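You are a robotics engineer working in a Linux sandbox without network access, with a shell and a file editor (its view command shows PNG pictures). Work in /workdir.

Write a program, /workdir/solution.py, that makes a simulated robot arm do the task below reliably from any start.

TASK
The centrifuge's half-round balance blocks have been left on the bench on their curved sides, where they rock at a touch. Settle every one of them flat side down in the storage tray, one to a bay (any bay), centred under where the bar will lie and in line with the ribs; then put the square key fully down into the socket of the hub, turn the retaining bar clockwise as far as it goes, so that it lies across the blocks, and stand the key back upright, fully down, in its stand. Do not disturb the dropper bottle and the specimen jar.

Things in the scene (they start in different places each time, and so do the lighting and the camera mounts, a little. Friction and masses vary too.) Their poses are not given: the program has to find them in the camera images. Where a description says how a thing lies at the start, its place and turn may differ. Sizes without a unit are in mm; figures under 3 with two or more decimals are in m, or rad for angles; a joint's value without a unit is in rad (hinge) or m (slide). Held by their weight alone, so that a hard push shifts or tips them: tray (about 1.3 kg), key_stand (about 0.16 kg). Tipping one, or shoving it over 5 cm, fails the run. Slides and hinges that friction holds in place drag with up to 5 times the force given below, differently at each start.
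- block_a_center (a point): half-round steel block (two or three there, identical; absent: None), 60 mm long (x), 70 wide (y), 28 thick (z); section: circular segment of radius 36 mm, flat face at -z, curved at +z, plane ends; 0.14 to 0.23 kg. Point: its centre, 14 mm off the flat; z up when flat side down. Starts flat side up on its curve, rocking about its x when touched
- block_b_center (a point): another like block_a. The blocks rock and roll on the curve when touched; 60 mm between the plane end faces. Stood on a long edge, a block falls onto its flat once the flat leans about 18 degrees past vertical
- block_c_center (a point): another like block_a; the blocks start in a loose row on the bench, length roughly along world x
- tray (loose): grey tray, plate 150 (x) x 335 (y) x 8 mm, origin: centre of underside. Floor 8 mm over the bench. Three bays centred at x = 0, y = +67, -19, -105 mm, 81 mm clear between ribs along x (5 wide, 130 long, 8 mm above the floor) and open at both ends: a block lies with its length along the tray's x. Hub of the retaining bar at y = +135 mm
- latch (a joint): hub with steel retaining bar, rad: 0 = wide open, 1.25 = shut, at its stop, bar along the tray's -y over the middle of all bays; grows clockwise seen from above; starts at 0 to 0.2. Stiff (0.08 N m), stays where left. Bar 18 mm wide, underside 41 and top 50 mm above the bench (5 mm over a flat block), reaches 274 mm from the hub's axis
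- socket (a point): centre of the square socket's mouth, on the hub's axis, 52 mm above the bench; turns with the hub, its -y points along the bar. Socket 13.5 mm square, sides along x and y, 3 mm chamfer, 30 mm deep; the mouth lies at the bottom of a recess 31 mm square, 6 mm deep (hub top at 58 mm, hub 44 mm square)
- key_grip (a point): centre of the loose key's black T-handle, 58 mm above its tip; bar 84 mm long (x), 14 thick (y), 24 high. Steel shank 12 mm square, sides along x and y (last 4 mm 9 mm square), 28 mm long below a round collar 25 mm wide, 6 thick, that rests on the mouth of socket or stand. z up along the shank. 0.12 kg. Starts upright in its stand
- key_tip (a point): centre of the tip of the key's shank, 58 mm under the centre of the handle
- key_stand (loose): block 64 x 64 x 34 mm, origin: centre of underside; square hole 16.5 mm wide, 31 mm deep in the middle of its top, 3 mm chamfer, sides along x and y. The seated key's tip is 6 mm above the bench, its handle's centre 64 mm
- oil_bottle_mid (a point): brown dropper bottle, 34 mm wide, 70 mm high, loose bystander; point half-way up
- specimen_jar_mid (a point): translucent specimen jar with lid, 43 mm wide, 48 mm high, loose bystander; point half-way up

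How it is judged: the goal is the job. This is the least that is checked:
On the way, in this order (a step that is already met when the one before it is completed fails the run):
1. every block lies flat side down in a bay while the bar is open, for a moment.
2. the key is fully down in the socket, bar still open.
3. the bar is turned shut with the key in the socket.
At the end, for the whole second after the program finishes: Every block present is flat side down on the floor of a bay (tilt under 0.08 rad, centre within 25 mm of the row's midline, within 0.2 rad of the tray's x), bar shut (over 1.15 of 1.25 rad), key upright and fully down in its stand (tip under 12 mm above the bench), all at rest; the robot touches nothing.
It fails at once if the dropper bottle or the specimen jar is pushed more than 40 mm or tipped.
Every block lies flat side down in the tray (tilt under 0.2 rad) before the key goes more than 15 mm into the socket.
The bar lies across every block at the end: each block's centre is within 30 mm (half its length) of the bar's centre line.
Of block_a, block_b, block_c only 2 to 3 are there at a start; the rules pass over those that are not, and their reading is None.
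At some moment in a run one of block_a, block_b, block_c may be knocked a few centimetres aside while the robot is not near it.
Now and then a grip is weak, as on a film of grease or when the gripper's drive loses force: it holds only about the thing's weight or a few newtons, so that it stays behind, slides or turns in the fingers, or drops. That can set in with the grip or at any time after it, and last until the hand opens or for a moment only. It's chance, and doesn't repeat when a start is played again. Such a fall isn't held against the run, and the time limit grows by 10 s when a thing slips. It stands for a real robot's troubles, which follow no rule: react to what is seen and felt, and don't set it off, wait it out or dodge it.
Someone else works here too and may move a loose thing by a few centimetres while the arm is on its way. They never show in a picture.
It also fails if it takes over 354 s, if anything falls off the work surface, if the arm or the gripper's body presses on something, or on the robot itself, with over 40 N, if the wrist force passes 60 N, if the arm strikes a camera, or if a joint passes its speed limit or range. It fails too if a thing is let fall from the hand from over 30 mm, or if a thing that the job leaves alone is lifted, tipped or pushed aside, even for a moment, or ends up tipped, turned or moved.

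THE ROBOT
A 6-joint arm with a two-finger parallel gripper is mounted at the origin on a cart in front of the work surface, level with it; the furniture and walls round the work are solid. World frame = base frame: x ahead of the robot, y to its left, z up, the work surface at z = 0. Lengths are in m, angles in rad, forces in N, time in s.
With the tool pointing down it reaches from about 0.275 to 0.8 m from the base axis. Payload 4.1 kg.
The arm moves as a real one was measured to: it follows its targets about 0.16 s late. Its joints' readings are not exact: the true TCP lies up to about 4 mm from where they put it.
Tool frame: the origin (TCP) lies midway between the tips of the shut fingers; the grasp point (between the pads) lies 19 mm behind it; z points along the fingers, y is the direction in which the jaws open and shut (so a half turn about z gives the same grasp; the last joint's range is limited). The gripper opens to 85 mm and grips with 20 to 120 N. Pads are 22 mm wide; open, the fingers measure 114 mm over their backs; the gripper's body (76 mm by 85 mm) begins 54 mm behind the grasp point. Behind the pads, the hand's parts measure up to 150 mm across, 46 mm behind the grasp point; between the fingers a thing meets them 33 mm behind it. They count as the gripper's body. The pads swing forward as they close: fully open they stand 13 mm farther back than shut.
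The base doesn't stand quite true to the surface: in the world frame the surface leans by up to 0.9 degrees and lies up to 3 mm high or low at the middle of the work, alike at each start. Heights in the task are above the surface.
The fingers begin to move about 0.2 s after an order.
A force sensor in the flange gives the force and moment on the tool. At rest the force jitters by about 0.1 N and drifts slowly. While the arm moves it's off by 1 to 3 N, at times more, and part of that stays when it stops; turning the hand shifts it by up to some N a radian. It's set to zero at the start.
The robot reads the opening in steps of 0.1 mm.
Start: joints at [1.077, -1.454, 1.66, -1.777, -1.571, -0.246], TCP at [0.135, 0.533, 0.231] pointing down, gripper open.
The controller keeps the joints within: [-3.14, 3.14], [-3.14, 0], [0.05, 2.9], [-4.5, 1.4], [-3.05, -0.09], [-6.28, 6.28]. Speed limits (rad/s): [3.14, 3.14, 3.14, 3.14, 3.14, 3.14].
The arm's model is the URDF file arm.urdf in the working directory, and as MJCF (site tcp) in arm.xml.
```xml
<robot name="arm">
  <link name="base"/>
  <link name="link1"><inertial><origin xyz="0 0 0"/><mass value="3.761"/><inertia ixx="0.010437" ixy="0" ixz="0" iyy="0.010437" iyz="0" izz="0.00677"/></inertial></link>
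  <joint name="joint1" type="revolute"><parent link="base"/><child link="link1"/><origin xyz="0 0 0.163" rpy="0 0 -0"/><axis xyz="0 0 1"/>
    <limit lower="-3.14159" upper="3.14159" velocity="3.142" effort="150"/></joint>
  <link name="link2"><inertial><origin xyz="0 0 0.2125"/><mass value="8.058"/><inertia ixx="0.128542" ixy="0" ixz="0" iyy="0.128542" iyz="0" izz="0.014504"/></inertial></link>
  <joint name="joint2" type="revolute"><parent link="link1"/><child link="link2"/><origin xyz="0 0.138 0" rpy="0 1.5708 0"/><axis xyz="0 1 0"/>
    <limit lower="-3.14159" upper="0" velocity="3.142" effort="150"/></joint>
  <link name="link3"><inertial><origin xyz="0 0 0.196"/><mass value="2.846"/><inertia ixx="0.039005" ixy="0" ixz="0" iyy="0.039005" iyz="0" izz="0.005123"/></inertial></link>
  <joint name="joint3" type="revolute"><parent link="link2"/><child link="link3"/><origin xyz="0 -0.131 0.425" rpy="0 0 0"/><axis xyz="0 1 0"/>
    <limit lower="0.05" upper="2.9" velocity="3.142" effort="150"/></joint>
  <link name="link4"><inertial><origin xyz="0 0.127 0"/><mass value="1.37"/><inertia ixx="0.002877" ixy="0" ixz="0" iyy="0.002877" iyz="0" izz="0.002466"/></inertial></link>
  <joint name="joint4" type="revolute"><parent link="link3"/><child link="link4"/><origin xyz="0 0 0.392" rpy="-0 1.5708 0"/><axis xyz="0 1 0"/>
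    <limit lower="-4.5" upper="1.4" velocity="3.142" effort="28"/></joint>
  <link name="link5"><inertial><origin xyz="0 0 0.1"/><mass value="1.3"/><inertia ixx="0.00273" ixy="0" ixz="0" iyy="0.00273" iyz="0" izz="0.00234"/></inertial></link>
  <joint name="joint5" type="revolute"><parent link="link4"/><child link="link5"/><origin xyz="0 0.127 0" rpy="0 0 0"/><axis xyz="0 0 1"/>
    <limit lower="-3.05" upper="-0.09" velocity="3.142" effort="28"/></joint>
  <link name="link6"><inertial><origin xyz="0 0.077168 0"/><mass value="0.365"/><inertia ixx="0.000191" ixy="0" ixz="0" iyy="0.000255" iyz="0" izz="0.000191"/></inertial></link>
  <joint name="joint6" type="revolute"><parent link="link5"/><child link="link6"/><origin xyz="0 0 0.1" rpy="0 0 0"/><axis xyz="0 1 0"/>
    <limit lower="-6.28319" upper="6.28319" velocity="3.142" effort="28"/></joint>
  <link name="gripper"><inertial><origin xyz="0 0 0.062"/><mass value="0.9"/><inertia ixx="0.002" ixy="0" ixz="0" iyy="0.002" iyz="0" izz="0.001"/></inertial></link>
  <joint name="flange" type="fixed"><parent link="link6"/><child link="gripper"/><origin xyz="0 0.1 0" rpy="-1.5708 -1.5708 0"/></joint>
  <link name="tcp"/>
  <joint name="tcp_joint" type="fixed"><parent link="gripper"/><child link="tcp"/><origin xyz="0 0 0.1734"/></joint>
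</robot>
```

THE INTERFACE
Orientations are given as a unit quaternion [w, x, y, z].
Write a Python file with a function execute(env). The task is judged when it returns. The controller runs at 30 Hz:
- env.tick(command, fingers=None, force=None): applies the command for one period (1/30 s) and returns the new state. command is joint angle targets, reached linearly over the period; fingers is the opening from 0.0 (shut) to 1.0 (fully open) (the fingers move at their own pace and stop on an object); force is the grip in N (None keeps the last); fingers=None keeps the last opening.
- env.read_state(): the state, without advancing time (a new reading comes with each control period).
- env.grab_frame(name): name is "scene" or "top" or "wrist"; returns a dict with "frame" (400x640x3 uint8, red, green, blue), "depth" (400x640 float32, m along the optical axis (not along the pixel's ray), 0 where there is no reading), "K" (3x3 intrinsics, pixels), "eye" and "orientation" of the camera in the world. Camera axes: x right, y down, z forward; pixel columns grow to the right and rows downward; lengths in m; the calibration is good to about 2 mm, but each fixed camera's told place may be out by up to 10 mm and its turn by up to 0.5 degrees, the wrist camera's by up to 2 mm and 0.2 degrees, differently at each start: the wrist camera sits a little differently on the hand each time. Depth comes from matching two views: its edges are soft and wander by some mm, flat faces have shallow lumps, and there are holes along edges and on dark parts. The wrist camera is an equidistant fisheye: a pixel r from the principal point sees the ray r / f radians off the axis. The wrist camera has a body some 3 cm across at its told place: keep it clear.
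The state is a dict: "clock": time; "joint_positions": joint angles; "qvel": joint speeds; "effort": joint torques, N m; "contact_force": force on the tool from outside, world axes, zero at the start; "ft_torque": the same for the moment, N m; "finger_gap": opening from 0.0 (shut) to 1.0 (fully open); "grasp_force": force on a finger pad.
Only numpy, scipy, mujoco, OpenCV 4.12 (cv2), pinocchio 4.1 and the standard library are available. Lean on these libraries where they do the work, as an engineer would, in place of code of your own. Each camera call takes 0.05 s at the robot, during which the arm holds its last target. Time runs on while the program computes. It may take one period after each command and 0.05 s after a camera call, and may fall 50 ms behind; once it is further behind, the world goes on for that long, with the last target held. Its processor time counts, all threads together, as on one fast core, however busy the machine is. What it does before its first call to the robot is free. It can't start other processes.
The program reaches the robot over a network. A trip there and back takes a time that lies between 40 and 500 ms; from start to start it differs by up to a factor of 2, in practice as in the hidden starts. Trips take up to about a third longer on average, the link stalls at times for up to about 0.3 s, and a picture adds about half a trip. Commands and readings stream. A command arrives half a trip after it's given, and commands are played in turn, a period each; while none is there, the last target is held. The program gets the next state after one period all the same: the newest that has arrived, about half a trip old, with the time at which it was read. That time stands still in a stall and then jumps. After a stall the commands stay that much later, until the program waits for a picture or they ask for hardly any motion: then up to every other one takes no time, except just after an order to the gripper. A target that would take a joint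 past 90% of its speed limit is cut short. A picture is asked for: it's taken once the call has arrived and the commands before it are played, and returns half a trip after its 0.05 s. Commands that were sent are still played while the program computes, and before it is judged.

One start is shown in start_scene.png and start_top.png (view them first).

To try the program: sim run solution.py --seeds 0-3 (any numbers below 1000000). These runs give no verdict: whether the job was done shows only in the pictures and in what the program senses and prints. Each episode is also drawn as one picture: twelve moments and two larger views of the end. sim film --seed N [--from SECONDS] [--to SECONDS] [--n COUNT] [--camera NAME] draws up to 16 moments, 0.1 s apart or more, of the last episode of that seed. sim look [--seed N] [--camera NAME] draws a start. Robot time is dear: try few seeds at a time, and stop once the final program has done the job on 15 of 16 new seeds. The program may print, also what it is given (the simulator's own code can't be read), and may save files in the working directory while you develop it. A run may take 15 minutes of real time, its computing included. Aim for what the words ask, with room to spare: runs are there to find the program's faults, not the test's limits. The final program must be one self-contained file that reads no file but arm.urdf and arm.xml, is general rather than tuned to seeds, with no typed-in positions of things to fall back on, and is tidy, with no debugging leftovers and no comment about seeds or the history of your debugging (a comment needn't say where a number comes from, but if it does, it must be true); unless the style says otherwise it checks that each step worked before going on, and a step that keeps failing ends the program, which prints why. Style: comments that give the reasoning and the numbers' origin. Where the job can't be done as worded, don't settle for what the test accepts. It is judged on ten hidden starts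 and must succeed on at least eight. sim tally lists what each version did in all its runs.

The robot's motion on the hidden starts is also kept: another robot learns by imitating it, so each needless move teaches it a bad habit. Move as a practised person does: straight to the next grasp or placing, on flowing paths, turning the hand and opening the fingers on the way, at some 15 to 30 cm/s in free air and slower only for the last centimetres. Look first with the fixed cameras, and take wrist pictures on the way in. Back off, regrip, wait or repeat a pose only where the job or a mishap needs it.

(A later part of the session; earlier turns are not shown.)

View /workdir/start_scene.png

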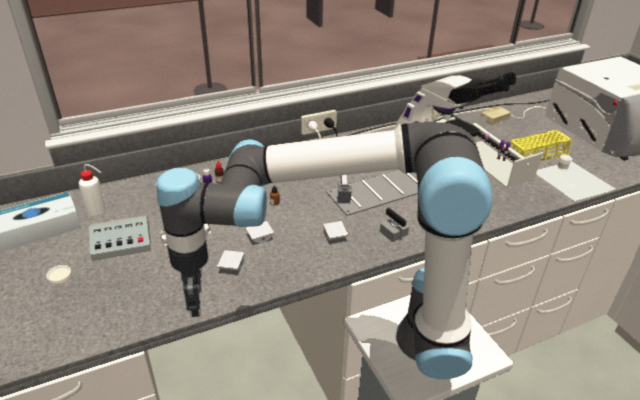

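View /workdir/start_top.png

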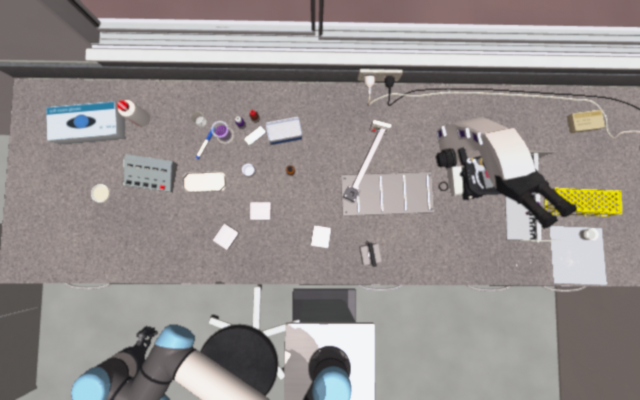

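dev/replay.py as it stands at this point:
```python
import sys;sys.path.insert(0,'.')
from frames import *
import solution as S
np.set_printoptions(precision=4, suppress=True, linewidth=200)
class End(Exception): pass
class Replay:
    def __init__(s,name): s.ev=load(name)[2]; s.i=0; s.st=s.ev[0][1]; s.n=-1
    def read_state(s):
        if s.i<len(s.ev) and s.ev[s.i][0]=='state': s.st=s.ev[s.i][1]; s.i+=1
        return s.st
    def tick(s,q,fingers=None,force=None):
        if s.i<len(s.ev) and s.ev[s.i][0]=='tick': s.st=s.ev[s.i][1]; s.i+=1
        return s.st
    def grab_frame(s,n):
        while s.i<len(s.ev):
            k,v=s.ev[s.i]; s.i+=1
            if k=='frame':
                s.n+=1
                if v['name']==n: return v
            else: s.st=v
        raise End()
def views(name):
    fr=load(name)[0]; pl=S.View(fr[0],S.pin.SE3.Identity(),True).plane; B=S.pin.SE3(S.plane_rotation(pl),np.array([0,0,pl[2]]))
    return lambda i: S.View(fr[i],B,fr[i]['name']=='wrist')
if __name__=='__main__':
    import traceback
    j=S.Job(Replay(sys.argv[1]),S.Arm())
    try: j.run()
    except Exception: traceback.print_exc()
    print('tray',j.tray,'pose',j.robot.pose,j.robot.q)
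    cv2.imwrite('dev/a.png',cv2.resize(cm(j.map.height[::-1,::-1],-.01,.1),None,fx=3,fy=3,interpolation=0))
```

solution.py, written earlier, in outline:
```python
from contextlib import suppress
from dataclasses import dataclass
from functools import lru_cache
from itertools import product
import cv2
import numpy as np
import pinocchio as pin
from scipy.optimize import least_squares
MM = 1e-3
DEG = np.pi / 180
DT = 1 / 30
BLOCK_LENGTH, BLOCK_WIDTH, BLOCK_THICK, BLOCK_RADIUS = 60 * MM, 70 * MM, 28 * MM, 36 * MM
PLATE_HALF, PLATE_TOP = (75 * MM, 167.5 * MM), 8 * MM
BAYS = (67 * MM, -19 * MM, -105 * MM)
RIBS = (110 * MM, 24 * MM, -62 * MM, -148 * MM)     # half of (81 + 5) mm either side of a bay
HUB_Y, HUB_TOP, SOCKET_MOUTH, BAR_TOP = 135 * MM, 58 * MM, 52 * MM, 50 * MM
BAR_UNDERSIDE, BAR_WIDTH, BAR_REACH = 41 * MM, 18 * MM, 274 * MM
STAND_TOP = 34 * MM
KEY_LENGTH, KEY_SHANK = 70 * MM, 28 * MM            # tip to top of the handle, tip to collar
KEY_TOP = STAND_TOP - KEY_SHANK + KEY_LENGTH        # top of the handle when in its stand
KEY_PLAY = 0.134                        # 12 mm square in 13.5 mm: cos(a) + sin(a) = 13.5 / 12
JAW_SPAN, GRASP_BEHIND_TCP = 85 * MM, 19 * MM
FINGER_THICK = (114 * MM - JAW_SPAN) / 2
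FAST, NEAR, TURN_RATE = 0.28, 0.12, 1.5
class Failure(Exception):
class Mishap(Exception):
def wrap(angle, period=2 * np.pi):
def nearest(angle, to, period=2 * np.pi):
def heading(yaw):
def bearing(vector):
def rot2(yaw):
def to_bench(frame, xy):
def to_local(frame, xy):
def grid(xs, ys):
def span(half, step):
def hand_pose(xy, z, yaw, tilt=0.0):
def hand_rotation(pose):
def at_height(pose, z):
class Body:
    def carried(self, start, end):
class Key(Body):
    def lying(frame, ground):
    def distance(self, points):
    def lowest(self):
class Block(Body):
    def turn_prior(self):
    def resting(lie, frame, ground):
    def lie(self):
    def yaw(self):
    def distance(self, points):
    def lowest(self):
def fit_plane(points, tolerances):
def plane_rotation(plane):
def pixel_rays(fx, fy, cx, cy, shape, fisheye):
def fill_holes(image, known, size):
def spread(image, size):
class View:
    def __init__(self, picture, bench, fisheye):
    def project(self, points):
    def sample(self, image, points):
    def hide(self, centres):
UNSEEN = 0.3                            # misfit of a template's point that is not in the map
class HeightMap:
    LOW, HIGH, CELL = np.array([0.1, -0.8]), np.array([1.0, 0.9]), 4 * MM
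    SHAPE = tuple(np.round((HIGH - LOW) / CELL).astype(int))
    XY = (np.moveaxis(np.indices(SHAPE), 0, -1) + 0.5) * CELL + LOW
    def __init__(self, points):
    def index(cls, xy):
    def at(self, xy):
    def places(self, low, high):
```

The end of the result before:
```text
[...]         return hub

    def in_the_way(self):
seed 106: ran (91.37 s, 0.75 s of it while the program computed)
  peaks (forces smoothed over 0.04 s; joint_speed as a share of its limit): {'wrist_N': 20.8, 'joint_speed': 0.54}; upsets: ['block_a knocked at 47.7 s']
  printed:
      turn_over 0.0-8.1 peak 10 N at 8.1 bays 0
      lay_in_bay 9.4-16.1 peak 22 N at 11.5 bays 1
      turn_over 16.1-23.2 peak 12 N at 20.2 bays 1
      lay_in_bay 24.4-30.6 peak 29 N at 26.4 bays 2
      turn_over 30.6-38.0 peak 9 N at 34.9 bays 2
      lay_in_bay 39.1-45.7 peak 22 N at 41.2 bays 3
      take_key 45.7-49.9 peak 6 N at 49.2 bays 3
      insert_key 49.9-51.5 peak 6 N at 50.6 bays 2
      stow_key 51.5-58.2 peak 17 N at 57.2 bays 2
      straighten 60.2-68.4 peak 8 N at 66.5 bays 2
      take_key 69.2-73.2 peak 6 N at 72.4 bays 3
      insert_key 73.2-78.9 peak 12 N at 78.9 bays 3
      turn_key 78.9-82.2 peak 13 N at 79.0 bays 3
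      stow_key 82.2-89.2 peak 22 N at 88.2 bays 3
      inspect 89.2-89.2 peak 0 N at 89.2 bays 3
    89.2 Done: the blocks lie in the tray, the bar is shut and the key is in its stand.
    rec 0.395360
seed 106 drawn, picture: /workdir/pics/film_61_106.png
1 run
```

```bash
cd /workdir && sim run solution.py --seeds 110-117 | grep -v drawn
```

```text
seed 110: ran (70.63 s, 0.66 s of it while the program computed)
  peaks (forces smoothed over 0.04 s; joint_speed as a share of its limit): {'wrist_N': 15.78, 'joint_speed': 0.69}; upsets: ['block_b knocked at 49.5 s']
  printed:
    Something stands in the bar's way: drawing the hub 16 mm away.
    Done: the blocks lie in the tray, the bar is shut and the key is in its stand.
seed 111: ran (52.5 s, 0.37 s of it while the program computed)
  peaks (forces smoothed over 0.04 s; joint_speed as a share of its limit): {'wrist_N': 5.44, 'joint_speed': 0.52}; upsets: ['block_b knocked at 12.9 s']
  printed:
    Done: the blocks lie in the tray, the bar is shut and the key is in its stand.
seed 112: ran (71.3 s, 0.56 s of it while the program computed)
  peaks (forces smoothed over 0.04 s; joint_speed as a share of its limit): {'wrist_N': 20.11, 'joint_speed': 0.6}; upsets: ['block_a knocked at 53.8 s']
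  printed:
    Done: the blocks lie in the tray, the bar is shut and the key is in its stand.
seed 113: ran (56.18 s, 0.42 s of it while the program computed)
  peaks (forces smoothed over 0.04 s; joint_speed as a share of its limit): {'wrist_N': 9.66, 'joint_speed': 0.53}
  printed:
    Mishap: the load slipped out of the fingers.
    Done: the blocks lie in the tray, the bar is shut and the key is in its stand.
seed 114: ran (69.99 s, 0.57 s of it while the program computed)
  peaks (forces smoothed over 0.04 s; joint_speed as a share of its limit): {'wrist_N': 17.89, 'joint_speed': 0.7}; upsets: ['block_a knocked at 16.8 s']
  printed:
    Something stands in the bar's way: drawing the hub 19 mm away.
    Done: the blocks lie in the tray, the bar is shut and the key is in its stand.
seed 115: ran (70.59 s, 0.8 s of it while the program computed)
  peaks (forces smoothed over 0.04 s; joint_speed as a share of its limit): {'wrist_N': 10.07, 'joint_speed': 0.66}; upsets: ['block_a knocked at 34.2 s']
  printed:
    Done: the blocks lie in the tray, the bar is shut and the key is in its stand.
seed 116: ran (70.57 s, 0.57 s of it while the program computed)
  peaks (forces smoothed over 0.04 s; joint_speed as a share of its limit): {'wrist_N': 30.44, 'joint_speed': 0.54}; upsets: ['block_b knocked at 49.3 s']
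  printed:
    Done: the blocks lie in the tray, the bar is shut and the key is in its stand.
seed 117: ran (82.06 s, 0.87 s of it while the program computed)
  peaks (forces smoothed over 0.04 s; joint_speed as a share of its limit): {'wrist_N': 15.68, 'joint_speed': 0.7}; upsets: ['tray was moved 29 mm at 13.2 s', 'block_a knocked at 49.7 s']
  printed:
    Something stands in the bar's way: drawing the hub 29 mm away.
    Done: the blocks lie in the tray, the bar is shut and the key is in its stand.
8 run
```

```bash
cd /workdir && cat > dev/mont.py <<'EOF'
import sys,glob,os,cv2,numpy as np
rows=[]
for s in sys.argv[1:]:
    p=max(glob.glob('pics/film_*_%s.png'%s),key=os.path.getmtime); im=cv2.imread(p)
    w=cv2.resize(im[675:,:600],(440,330)); t=cv2.resize(im[780:1000,800:1080],(420,330),interpolation=cv2.INTER_CUBIC)
    r=np.hstack([w,t]); cv2.putText(r,s,(445,25),0,.8,(0,255,255),2); rows.append(r)
cv2.imwrite('dev/a.png',np.vstack([np.hstack(rows[i:i+2]) for i in range(0,len(rows),2)]))
EOF
python3 dev/mont.py 110 111 112 113 114 115 116 117
```

View /workdir/dev/a.png

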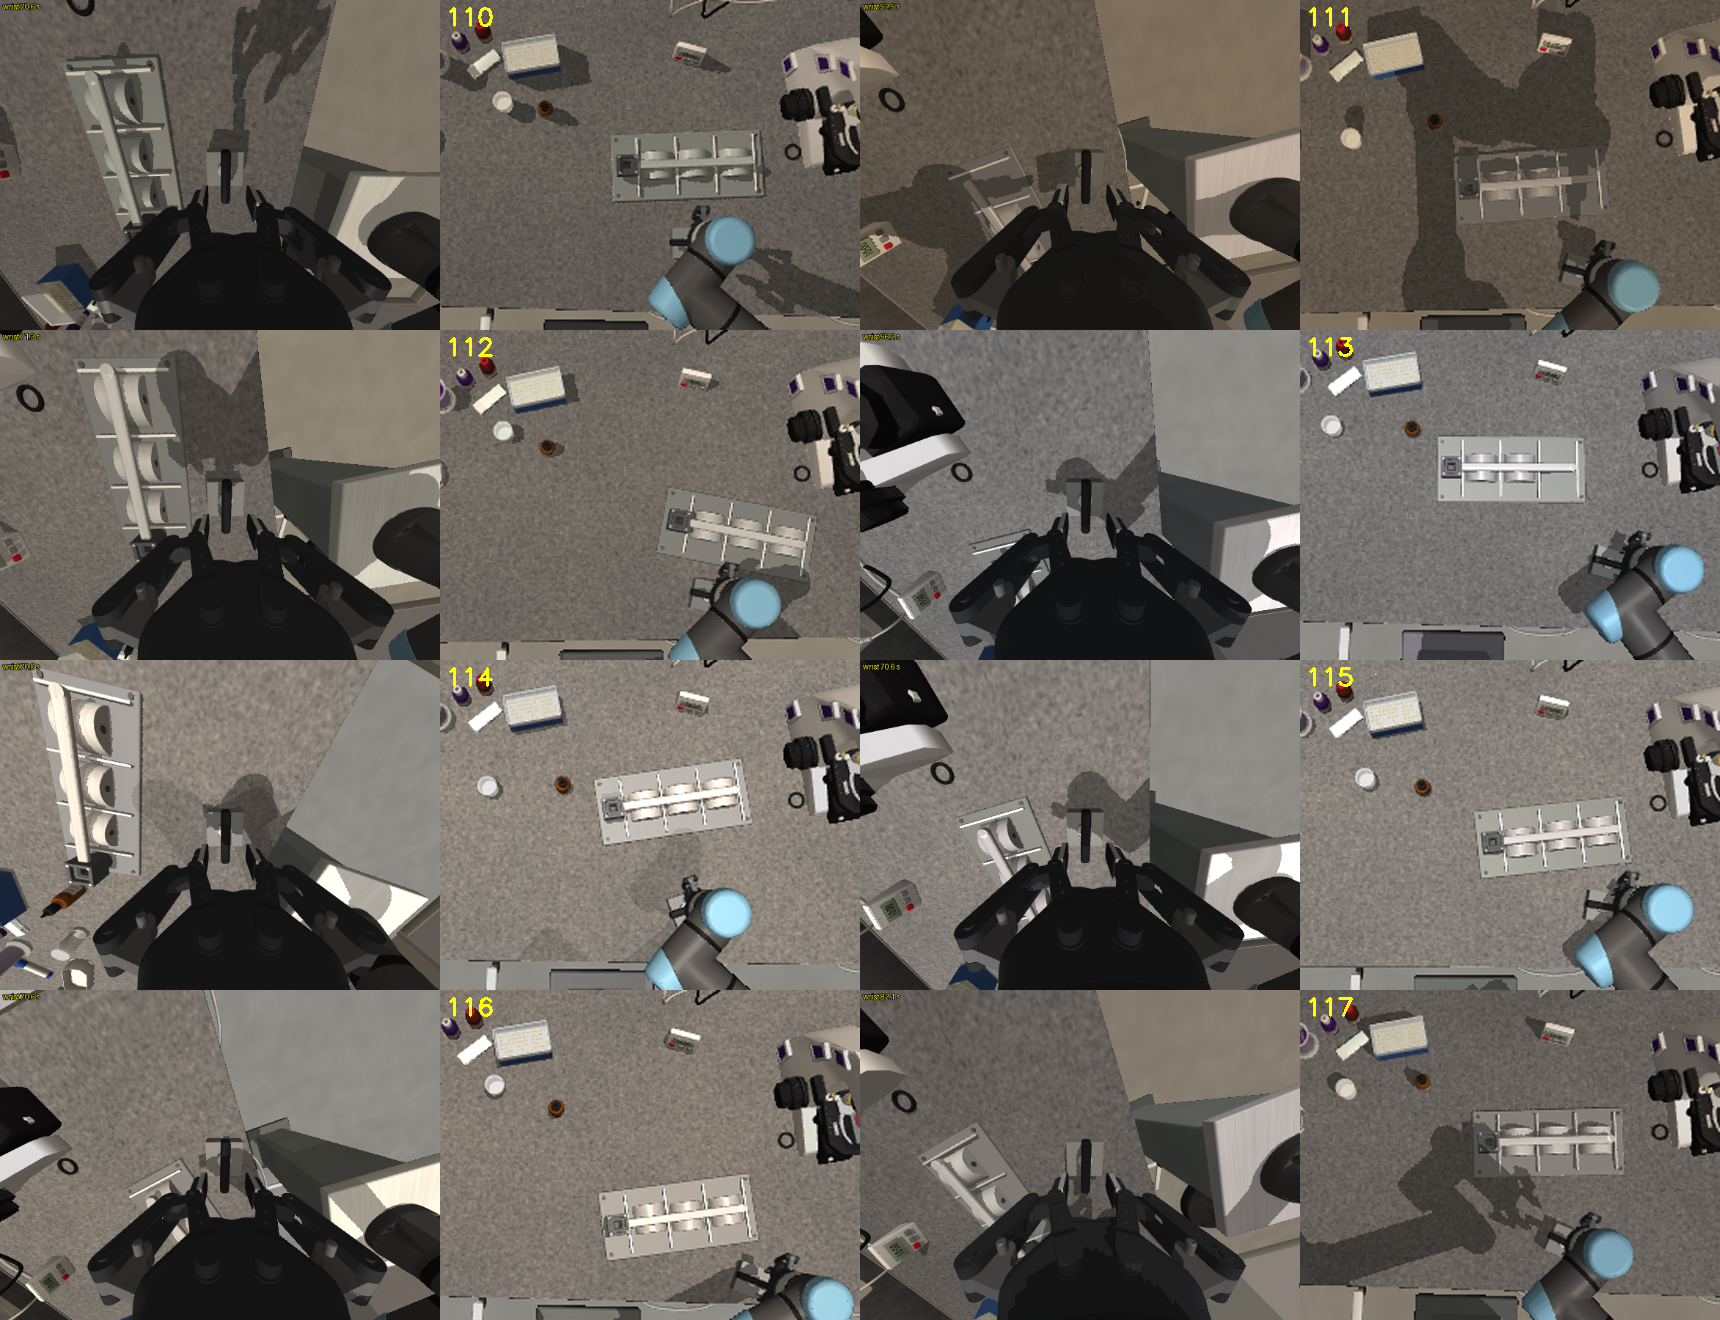

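```bash
cd /workdir && sim run solution.py --seeds 118-125 | grep -v drawn; python3 dev/mont.py 118 119 120 121 122 123 124 125
```

View /workdir/dev/a.png

```text
seed 118: ran (55.73 s, 0.42 s of it while the program computed)
  peaks (forces smoothed over 0.04 s; joint_speed as a share of its limit): {'wrist_N': 23.79, 'joint_speed': 0.48}; upsets: ['tray was moved 15 mm at 13.4 s', 'block_a knocked at 34.6 s']
  printed:
    Done: the blocks lie in the tray, the bar is shut and the key is in its stand.
seed 119: ran (74.54 s, 0.71 s of it while the program computed)
  peaks (forces smoothed over 0.04 s; joint_speed as a share of its limit): {'wrist_N': 28.2, 'joint_speed': 0.6}; upsets: ['tray was moved 27 mm at 13.2 s', 'block_b knocked at 39.0 s']
  printed:
    Done: the blocks lie in the tray, the bar is shut and the key is in its stand.
seed 120: ran (55.94 s, 0.38 s of it while the program computed)
  peaks (forces smoothed over 0.04 s; joint_speed as a share of its limit): {'wrist_N': 7.78, 'joint_speed': 0.68}
  printed:
    Something stands in the bar's way: drawing the hub 16 mm away.
    Done: the blocks lie in the tray, the bar is shut and the key is in its stand.
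seed 121: ran (96.14 s, 0.83 s of it while the program computed)
  peaks (forces smoothed over 0.04 s; joint_speed as a share of its limit): {'wrist_N': 24.94, 'joint_speed': 0.68}; upsets: ['tray was moved 15 mm at 13.0 s', 'block_b knocked at 62.0 s']
  printed:
    Mishap: a path is out of reach.
    Done: the blocks lie in the tray, the bar is shut and the key is in its stand.
seed 122: ran (70.73 s, 0.65 s of it while the program computed)
  peaks (forces smoothed over 0.04 s; joint_speed as a share of its limit): {'wrist_N': 20.54, 'joint_speed': 0.69}; upsets: ['tray was moved 25 mm at 13.2 s', 'block_c knocked at 37.7 s']
  printed:
    Done: the blocks lie in the tray, the bar is shut and the key is in its stand.
seed 123: ran (52.18 s, 0.52 s of it while the program computed)
  peaks (forces smoothed over 0.04 s; joint_speed as a share of its limit): {'wrist_N': 25.32, 'joint_speed': 0.69}; upsets: ['tray was moved 18 mm at 13.1 s']
  printed:
    Done: the blocks lie in the tray, the bar is shut and the key is in its stand.
seed 124: ran (71.35 s, 0.59 s of it while the program computed)
  peaks (forces smoothed over 0.04 s; joint_speed as a share of its limit): {'wrist_N': 20.34, 'joint_speed': 0.54}; upsets: ['block_c knocked at 25.6 s']
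  printed:
    Done: the blocks lie in the tray, the bar is shut and the key is in its stand.
seed 125: ran (71.14 s, 0.66 s of it while the program computed)
  peaks (forces smoothed over 0.04 s; joint_speed as a share of its limit): {'wrist_N': 19.98, 'joint_speed': 0.53}; upsets: ['tray was moved 32 mm at 12.8 s']
  printed:
    Something stands in the bar's way: drawing the hub 48 mm away.
    Done: the blocks lie in the tray, the bar is shut and the key is in its stand.
8 run
```

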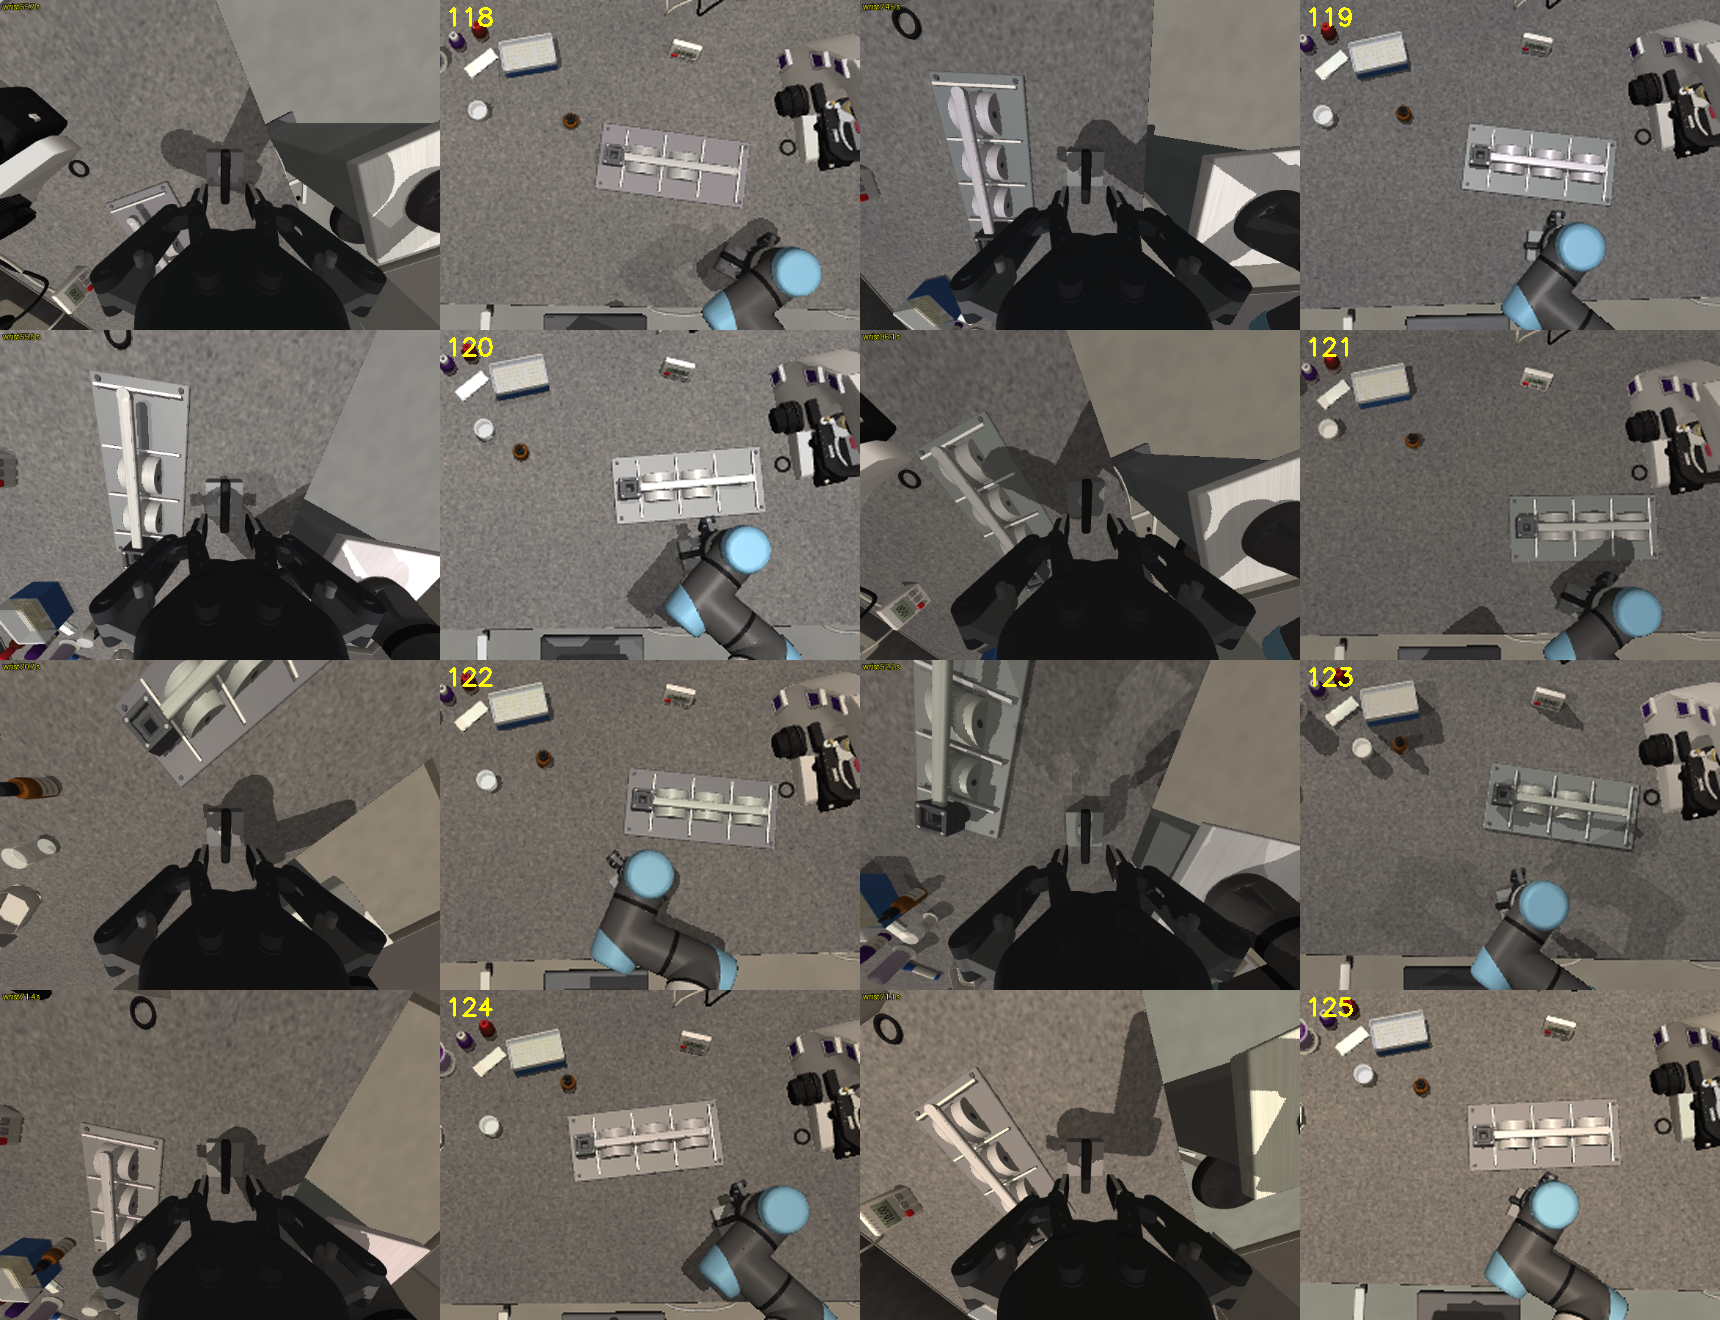

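```bash
cd /workdir && sim film --seed 121 --from 0 --to 60 --n 16 --camera top; python3 - <<'EOF'
import cv2,glob,os
im=cv2.imread(max(glob.glob('pics/film_*_123.png'),key=os.path.getmtime))
import numpy as np
a=cv2.resize(im[675:950,30:280],(750,825),interpolation=cv2.INTER_CUBIC); b=cv2.resize(im[835:915,910:1040],(1040,640),interpolation=cv2.INTER_CUBIC)
cv2.imwrite('dev/a.png',np.hstack([a[:640],cv2.convertScaleAbs(b,alpha=1.7)]))
EOF
sim tally | tail -8; grep -n "print(" solution.py; grep -niE "seed|debug|dbg" solution.py; wc -l solution.py
```

View /workdir/dev/a.png

```text
picture: /workdir/pics/part_2_121.png
version 16, solution.py: 4 runs, on seeds 100-103; peak wrist force 42 N, highest fall 13 mm, largest shift of a thing to be left alone 2 mm
version 17, dev/rec.py: 1 runs, on seeds 100; peak wrist force 27 N, highest fall 13 mm, largest shift of a thing to be left alone 0 mm
version 18, dev/rec.py: 3 runs, on seeds 100-102; peak wrist force 42 N, highest fall 11 mm, largest shift of a thing to be left alone 4 mm
version 19, dev/rec.py: 2 runs, on seeds 101-102; peak wrist force 29 N, highest fall 12 mm, largest shift of a thing to be left alone 0 mm
version 20, solution.py: 6 runs, on seeds 104-109; peak wrist force 41 N, highest fall 13 mm, largest shift of a thing to be left alone 0 mm
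version 21, dev/rec.py: 2 runs, on seeds 106-107; peak wrist force 60 N, highest fall 11 mm, largest shift of a thing to be left alone 0 mm
version 22, dev/rec.py: 1 runs, on seeds 106; peak wrist force 21 N, highest fall 12 mm, largest shift of a thing to be left alone 0 mm
version 23, solution.py as it stands: 16 runs, on seeds 110-125; peak wrist force 30 N, highest fall 13 mm, largest shift of a thing to be left alone 0 mm
1502:        print(f"Something stands in the bar's way: drawing the hub {np.linalg.norm(pull) / MM:.0f} mm away.")
1752:                print(f"Mishap: {mishap}.")
1765:        print("Done: the blocks lie in the tray, the bar is shut and the key is in its stand.")
1767:        print(f"Stopped: {reason}.")
1767 solution.py
```

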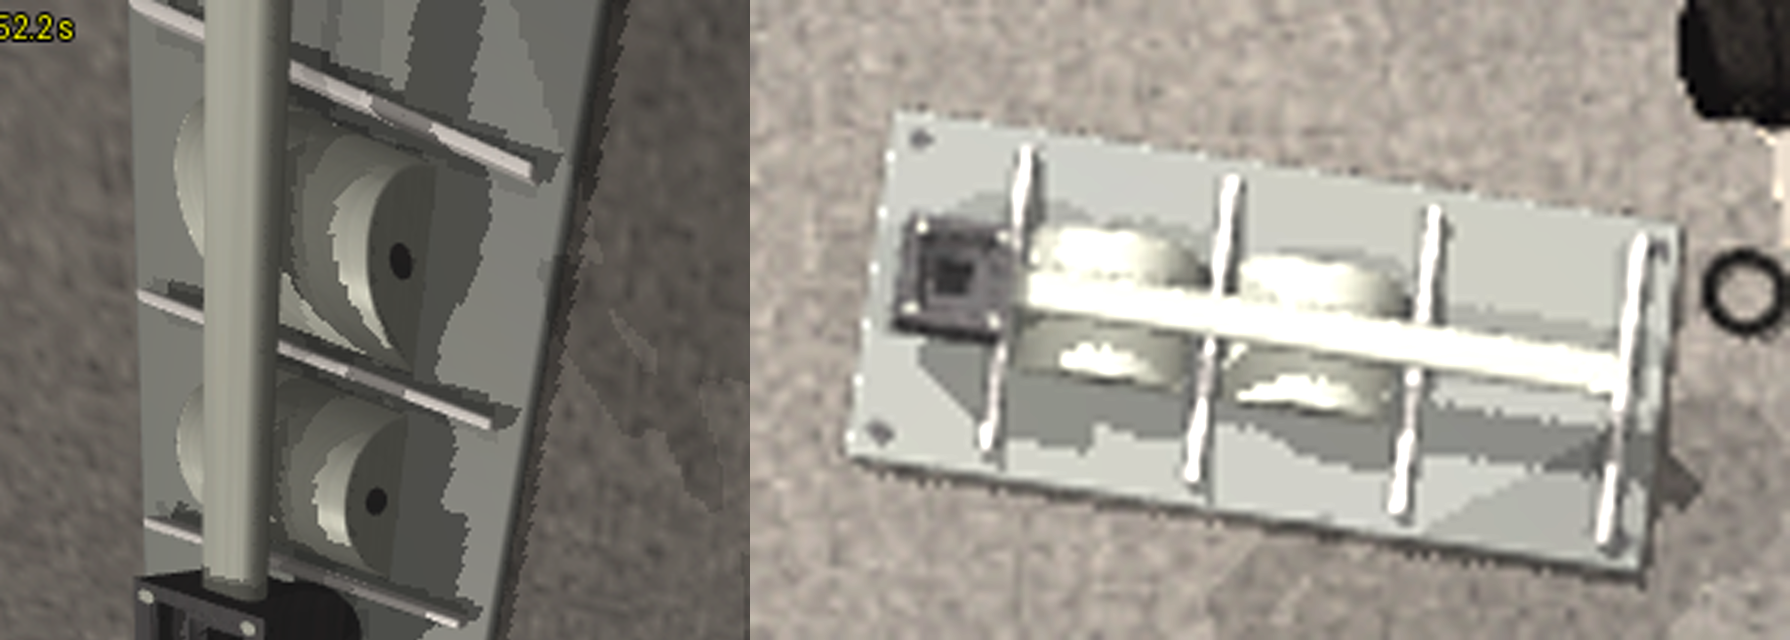

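```bash
cd /workdir && sim tally | cut -c1-200; python3 - <<'EOF'
import cv2,numpy as np
rows=[]
for a,b in (('47_100','50_100'),('52_101','50_101'),('52_102','50_102')):
    A,B=[cv2.imread('pics/film_%s.png'%x)[770:990,700:1080] for x in (a,b)]
    rows.append(cv2.resize(np.hstack([A,B,cv2.convertScaleAbs(cv2.absdiff(A,B),alpha=4)]),None,fx=1.5,fy=1.5))
cv2.imwrite('dev/a.png',np.vstack(rows))
EOF
```

View /workdir/dev/a.png

View /workdir/pics/part_2_121.png

```text
versions 1-11: 35 runs
version 12, dev/inj.py: 2 runs, on seeds 8,12; peak wrist force 21 N, highest fall 93 mm, largest shift of a thing to be left alone 0 mm
version 13, dev/inj.py: 2 runs, on seeds 3,7; peak wrist force 60 N, highest fall 86 mm, largest shift of a thing to be left alone 0 mm
version 14, dev/rec.py: 1 runs, on seeds 0; peak wrist force 15 N, highest fall 11 mm, largest shift of a thing to be left alone 0 mm
version 15, dev/inj.py: 2 runs, on seeds 3,7; peak wrist force 25 N, highest fall 946 mm, largest shift of a thing to be left alone 0 mm
version 16, solution.py: 4 runs, on seeds 100-103; peak wrist force 42 N, highest fall 13 mm, largest shift of a thing to be left alone 2 mm
version 17, dev/rec.py: 1 runs, on seeds 100; peak wrist force 27 N, highest fall 13 mm, largest shift of a thing to be left alone 0 mm
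version 18, dev/rec.py: 3 runs, on seeds 100-102; peak wrist force 42 N, highest fall 11 mm, largest shift of a thing to be left alone 4 mm
version 19, dev/rec.py: 2 runs, on seeds 101-102; peak wrist force 29 N, highest fall 12 mm, largest shift of a thing to be left alone 0 mm
version 20, solution.py: 6 runs, on seeds 104-109; peak wrist force 41 N, highest fall 13 mm, largest shift of a thing to be left alone 0 mm
version 21, dev/rec.py: 2 runs, on seeds 106-107; peak wrist force 60 N, highest fall 11 mm, largest shift of a thing to be left alone 0 mm
version 22, dev/rec.py: 1 runs, on seeds 106; peak wrist force 21 N, highest fall 12 mm, largest shift of a thing to be left alone 0 mm
version 23, solution.py as it stands: 16 runs, on seeds 110-125; peak wrist force 30 N, highest fall 13 mm, largest shift of a thing to be left alone 0 mm
```

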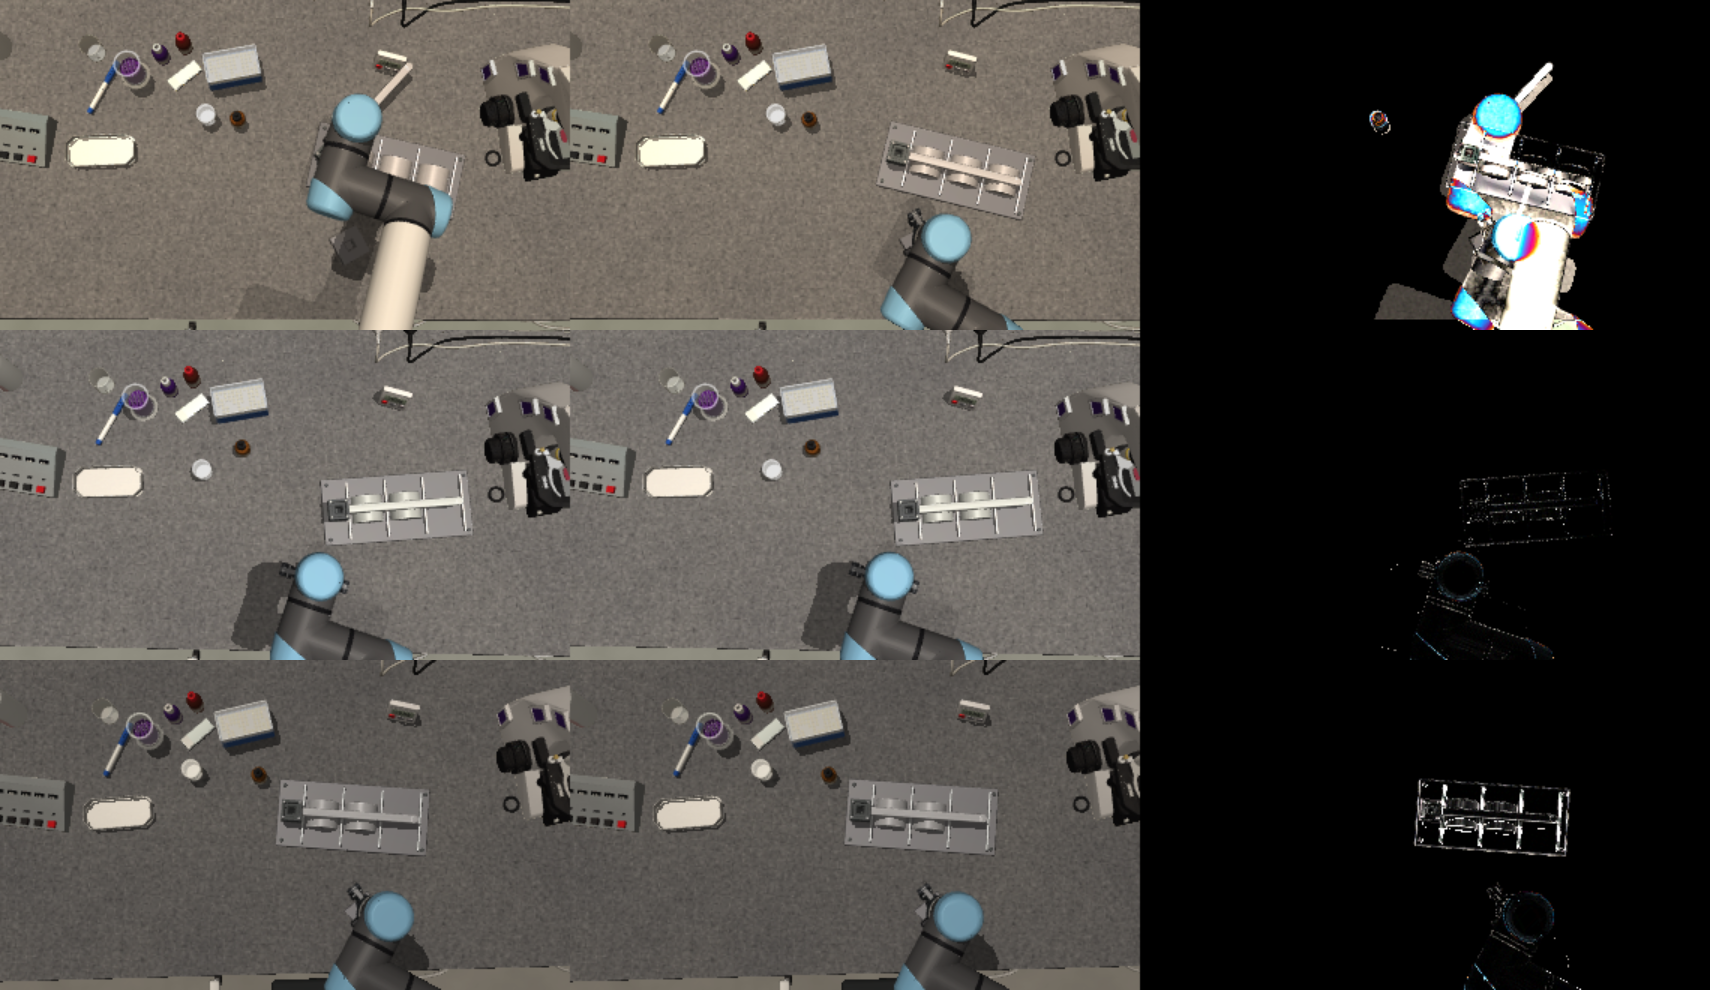

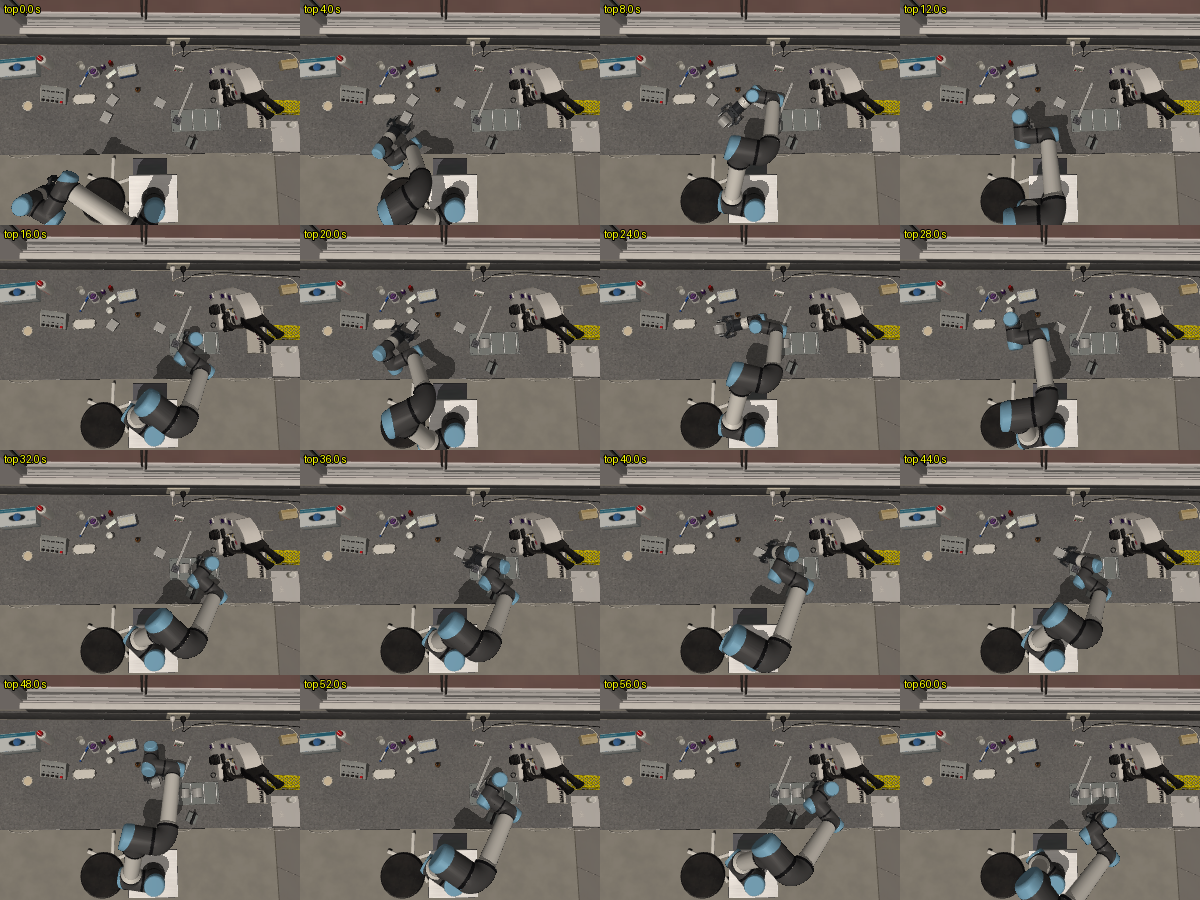

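```bash
cd /workdir && cat > dev/t14.py <<'EOF'
import sys;sys.path.insert(0,'.')
from replay import *
from solution import MM
n='0.398659'
fr,ticks,ev=load(n); V=views(n)
j=S.Job(Replay(n),S.Arm()); arm=j.arm
print('blocks',[b.p for b in j.loose])
H=j.map
sel=(np.abs(H.XY-(0.66,0.17))<0.09).all(-1)
c=np.argwhere(sel); i0,j0=c.min(0); i1,j1=c.max(0)
hh=H.height[i0:i1,j0:j1]; k=np.unravel_index(np.nanargmax(hh),hh.shape); print('top max',hh[k],H.XY[i0+k[0],j0+k[1]])
np.set_printoptions(linewidth=250)
a,b=i0+k[0],j0+k[1]; print(np.nan_to_num(H.height[a-9:a+10,b-9:b+10]*1000,nan=-9).astype(int))
B=H.XY[a,b]
for i,f in enumerate(fr):
    if f['name']=='wrist':
        v=V(i); p=v.points[v.solid]; p=p[(np.linalg.norm(p[:,:2]-B,axis=1)<.035)&(p[:,2]>.02)&(p[:,2]<.08)]
        if len(p)>30:
            t=p[p[:,2]>np.percentile(p[:,2],90)]; print(i,round(f['t'],1),len(p),t.mean(0),p[:,2].max())
best=[]
for q,_,_,st in ticks:
    h=arm.hand(st['joint_positions']); balls=np.r_[np.c_[S.HAND[:,:3]@h.rotation.T+h.translation,S.HAND[:,3]],*arm.links(np.array(st['joint_positions']))[3:]]
    d=np.hypot(np.maximum(np.linalg.norm(balls[:,:2]-B,axis=1)-.017,0),np.maximum(balls[:,2]-.07,0))-balls[:,3]
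    best.append((st['clock'],d.min(),d.argmin(),*arm.pose(st['joint_positions']),np.linalg.norm(st['contact_force'])))
best=np.array(best); print(best[best[:,1]<.014][::4])
EOF
python3 dev/t14.py
```

```text
blocks [array([0.5146, 0.1643, 0.014 ]), array([0.6547, 0.257 , 0.014 ]), array([0.53  , 0.2817, 0.014 ])]
top max 0.06368465 [0.726 0.162]
[[ 2  1  1  1  4  0  1  0  2  3  1 -7 -3 -6 -5 -1  2 -4 -1]
 [ 5  2  4  0  0  0  6  2  0  1 -2 -3  0 -5 -3 -6 -3  0 -6]
 [ 8  3  1  0  4  0  0 -1  0 -4  0 -5 -1 -4 -5 -2 -8 -2  2]
 [10  1  0  0  1  1  0  0  7 -2  0  1 -3 -7  1 -7 -3 -1  4]
 [ 4  1  5  0  5  1  7  2 11  9 11  6  0 -4 -2 -1 -1 -4 -1]
 [ 9  5  0  4  6  4 21 13 10 19 17 10 22  6  5  0 -1 -6 -5]
 [ 4  3  5  4  6 16 21 38 47 42 41 31 27 21 11  2  4  2 -1]
 [ 6  1  8  4  7 15 26 38 53 52 41 44 40 22 16 14  1  3  1]
 [ 2  3  2  5  7 25 35 36 51 55 55 51 42 26 21 17 10  3  0]
 [ 1  0  3  6  5 27 36 44 53 63 60 54 47 30 25 16 10  3  5]
 [ 3  2  3  6  9 39 39 48 56 58 60 52 41 31 24 18 14  7  0]
 [ 4  5 -1  3  6 30 37 47 57 56 56 48 34 28 23 19 10  1  4]
 [ 4  2  0  1  7 14 37 39 45 46 44 35 31 28 22 17  9  0  2]
 [ 7  2  3  6  4 27 27 29 38 35 38 32 30 21 15 11  6  7  1]
 [ 3 -2  1  7  9 13 16 23 27 27 28 27 21 21  9  5  2  1  0]
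 [ 6 -1  5  1  7  5 10 20 24 18 17 19 12 12  7  7  5 10  0]
 [ 4  3  4  2  1  5  8  9  8  9 13  9  7  6 -2 -2  5  8  0]
 [ 3 -1  0  3  4  7  4  2  2  6  7  7  5  2  4  5  3  2  2]
 [ 0  0 -4  3  1  0  3 -2  4  3  2  6  5  4  0  0 -1  3  2]]
0 0 73 [0.7197 0.1625 0.0593] 0.06146921
2 2.8 478 [0.7205 0.1664 0.0551] 0.0591085
3 9.1 873 [0.722  0.1621 0.0616] 0.06672353
16 39.8 971 [0.7191 0.1652 0.0575] 0.06317861
17 46.1 805 [0.7161 0.1595 0.0452] 0.0508761
22 64.3 1514 [0.7244 0.1534 0.0631] 0.07038006
23 66.2 596 [0.721  0.1517 0.0607] 0.065293856
24 70.8 566 [0.7218 0.1519 0.0603] 0.063835226
[[44.4417  0.0135 16.      0.6108  0.1311  0.0577  2.7703 -1.2513  5.5837]
 [44.575   0.0118 16.      0.6106  0.131   0.0498  2.7705 -1.2558  5.4466]
 [44.7083  0.0113 16.      0.6106  0.1309  0.0464  2.7706 -1.2566  4.9914]
 [44.8333  0.0113 16.      0.6105  0.131   0.0458  2.7706 -1.2568  4.2807]
 [44.9583  0.0113 16.      0.6106  0.1309  0.0457  2.7707 -1.2567  4.242 ]
 [45.1167  0.0113 16.      0.6106  0.1309  0.0457  2.7708 -1.2566  4.3266]
 [45.25    0.0113 16.      0.6106  0.131   0.0457  2.7706 -1.2491  4.6949]
 [45.375   0.0123 16.      0.6108  0.1308  0.0468  2.77   -1.203   5.5536]]
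```

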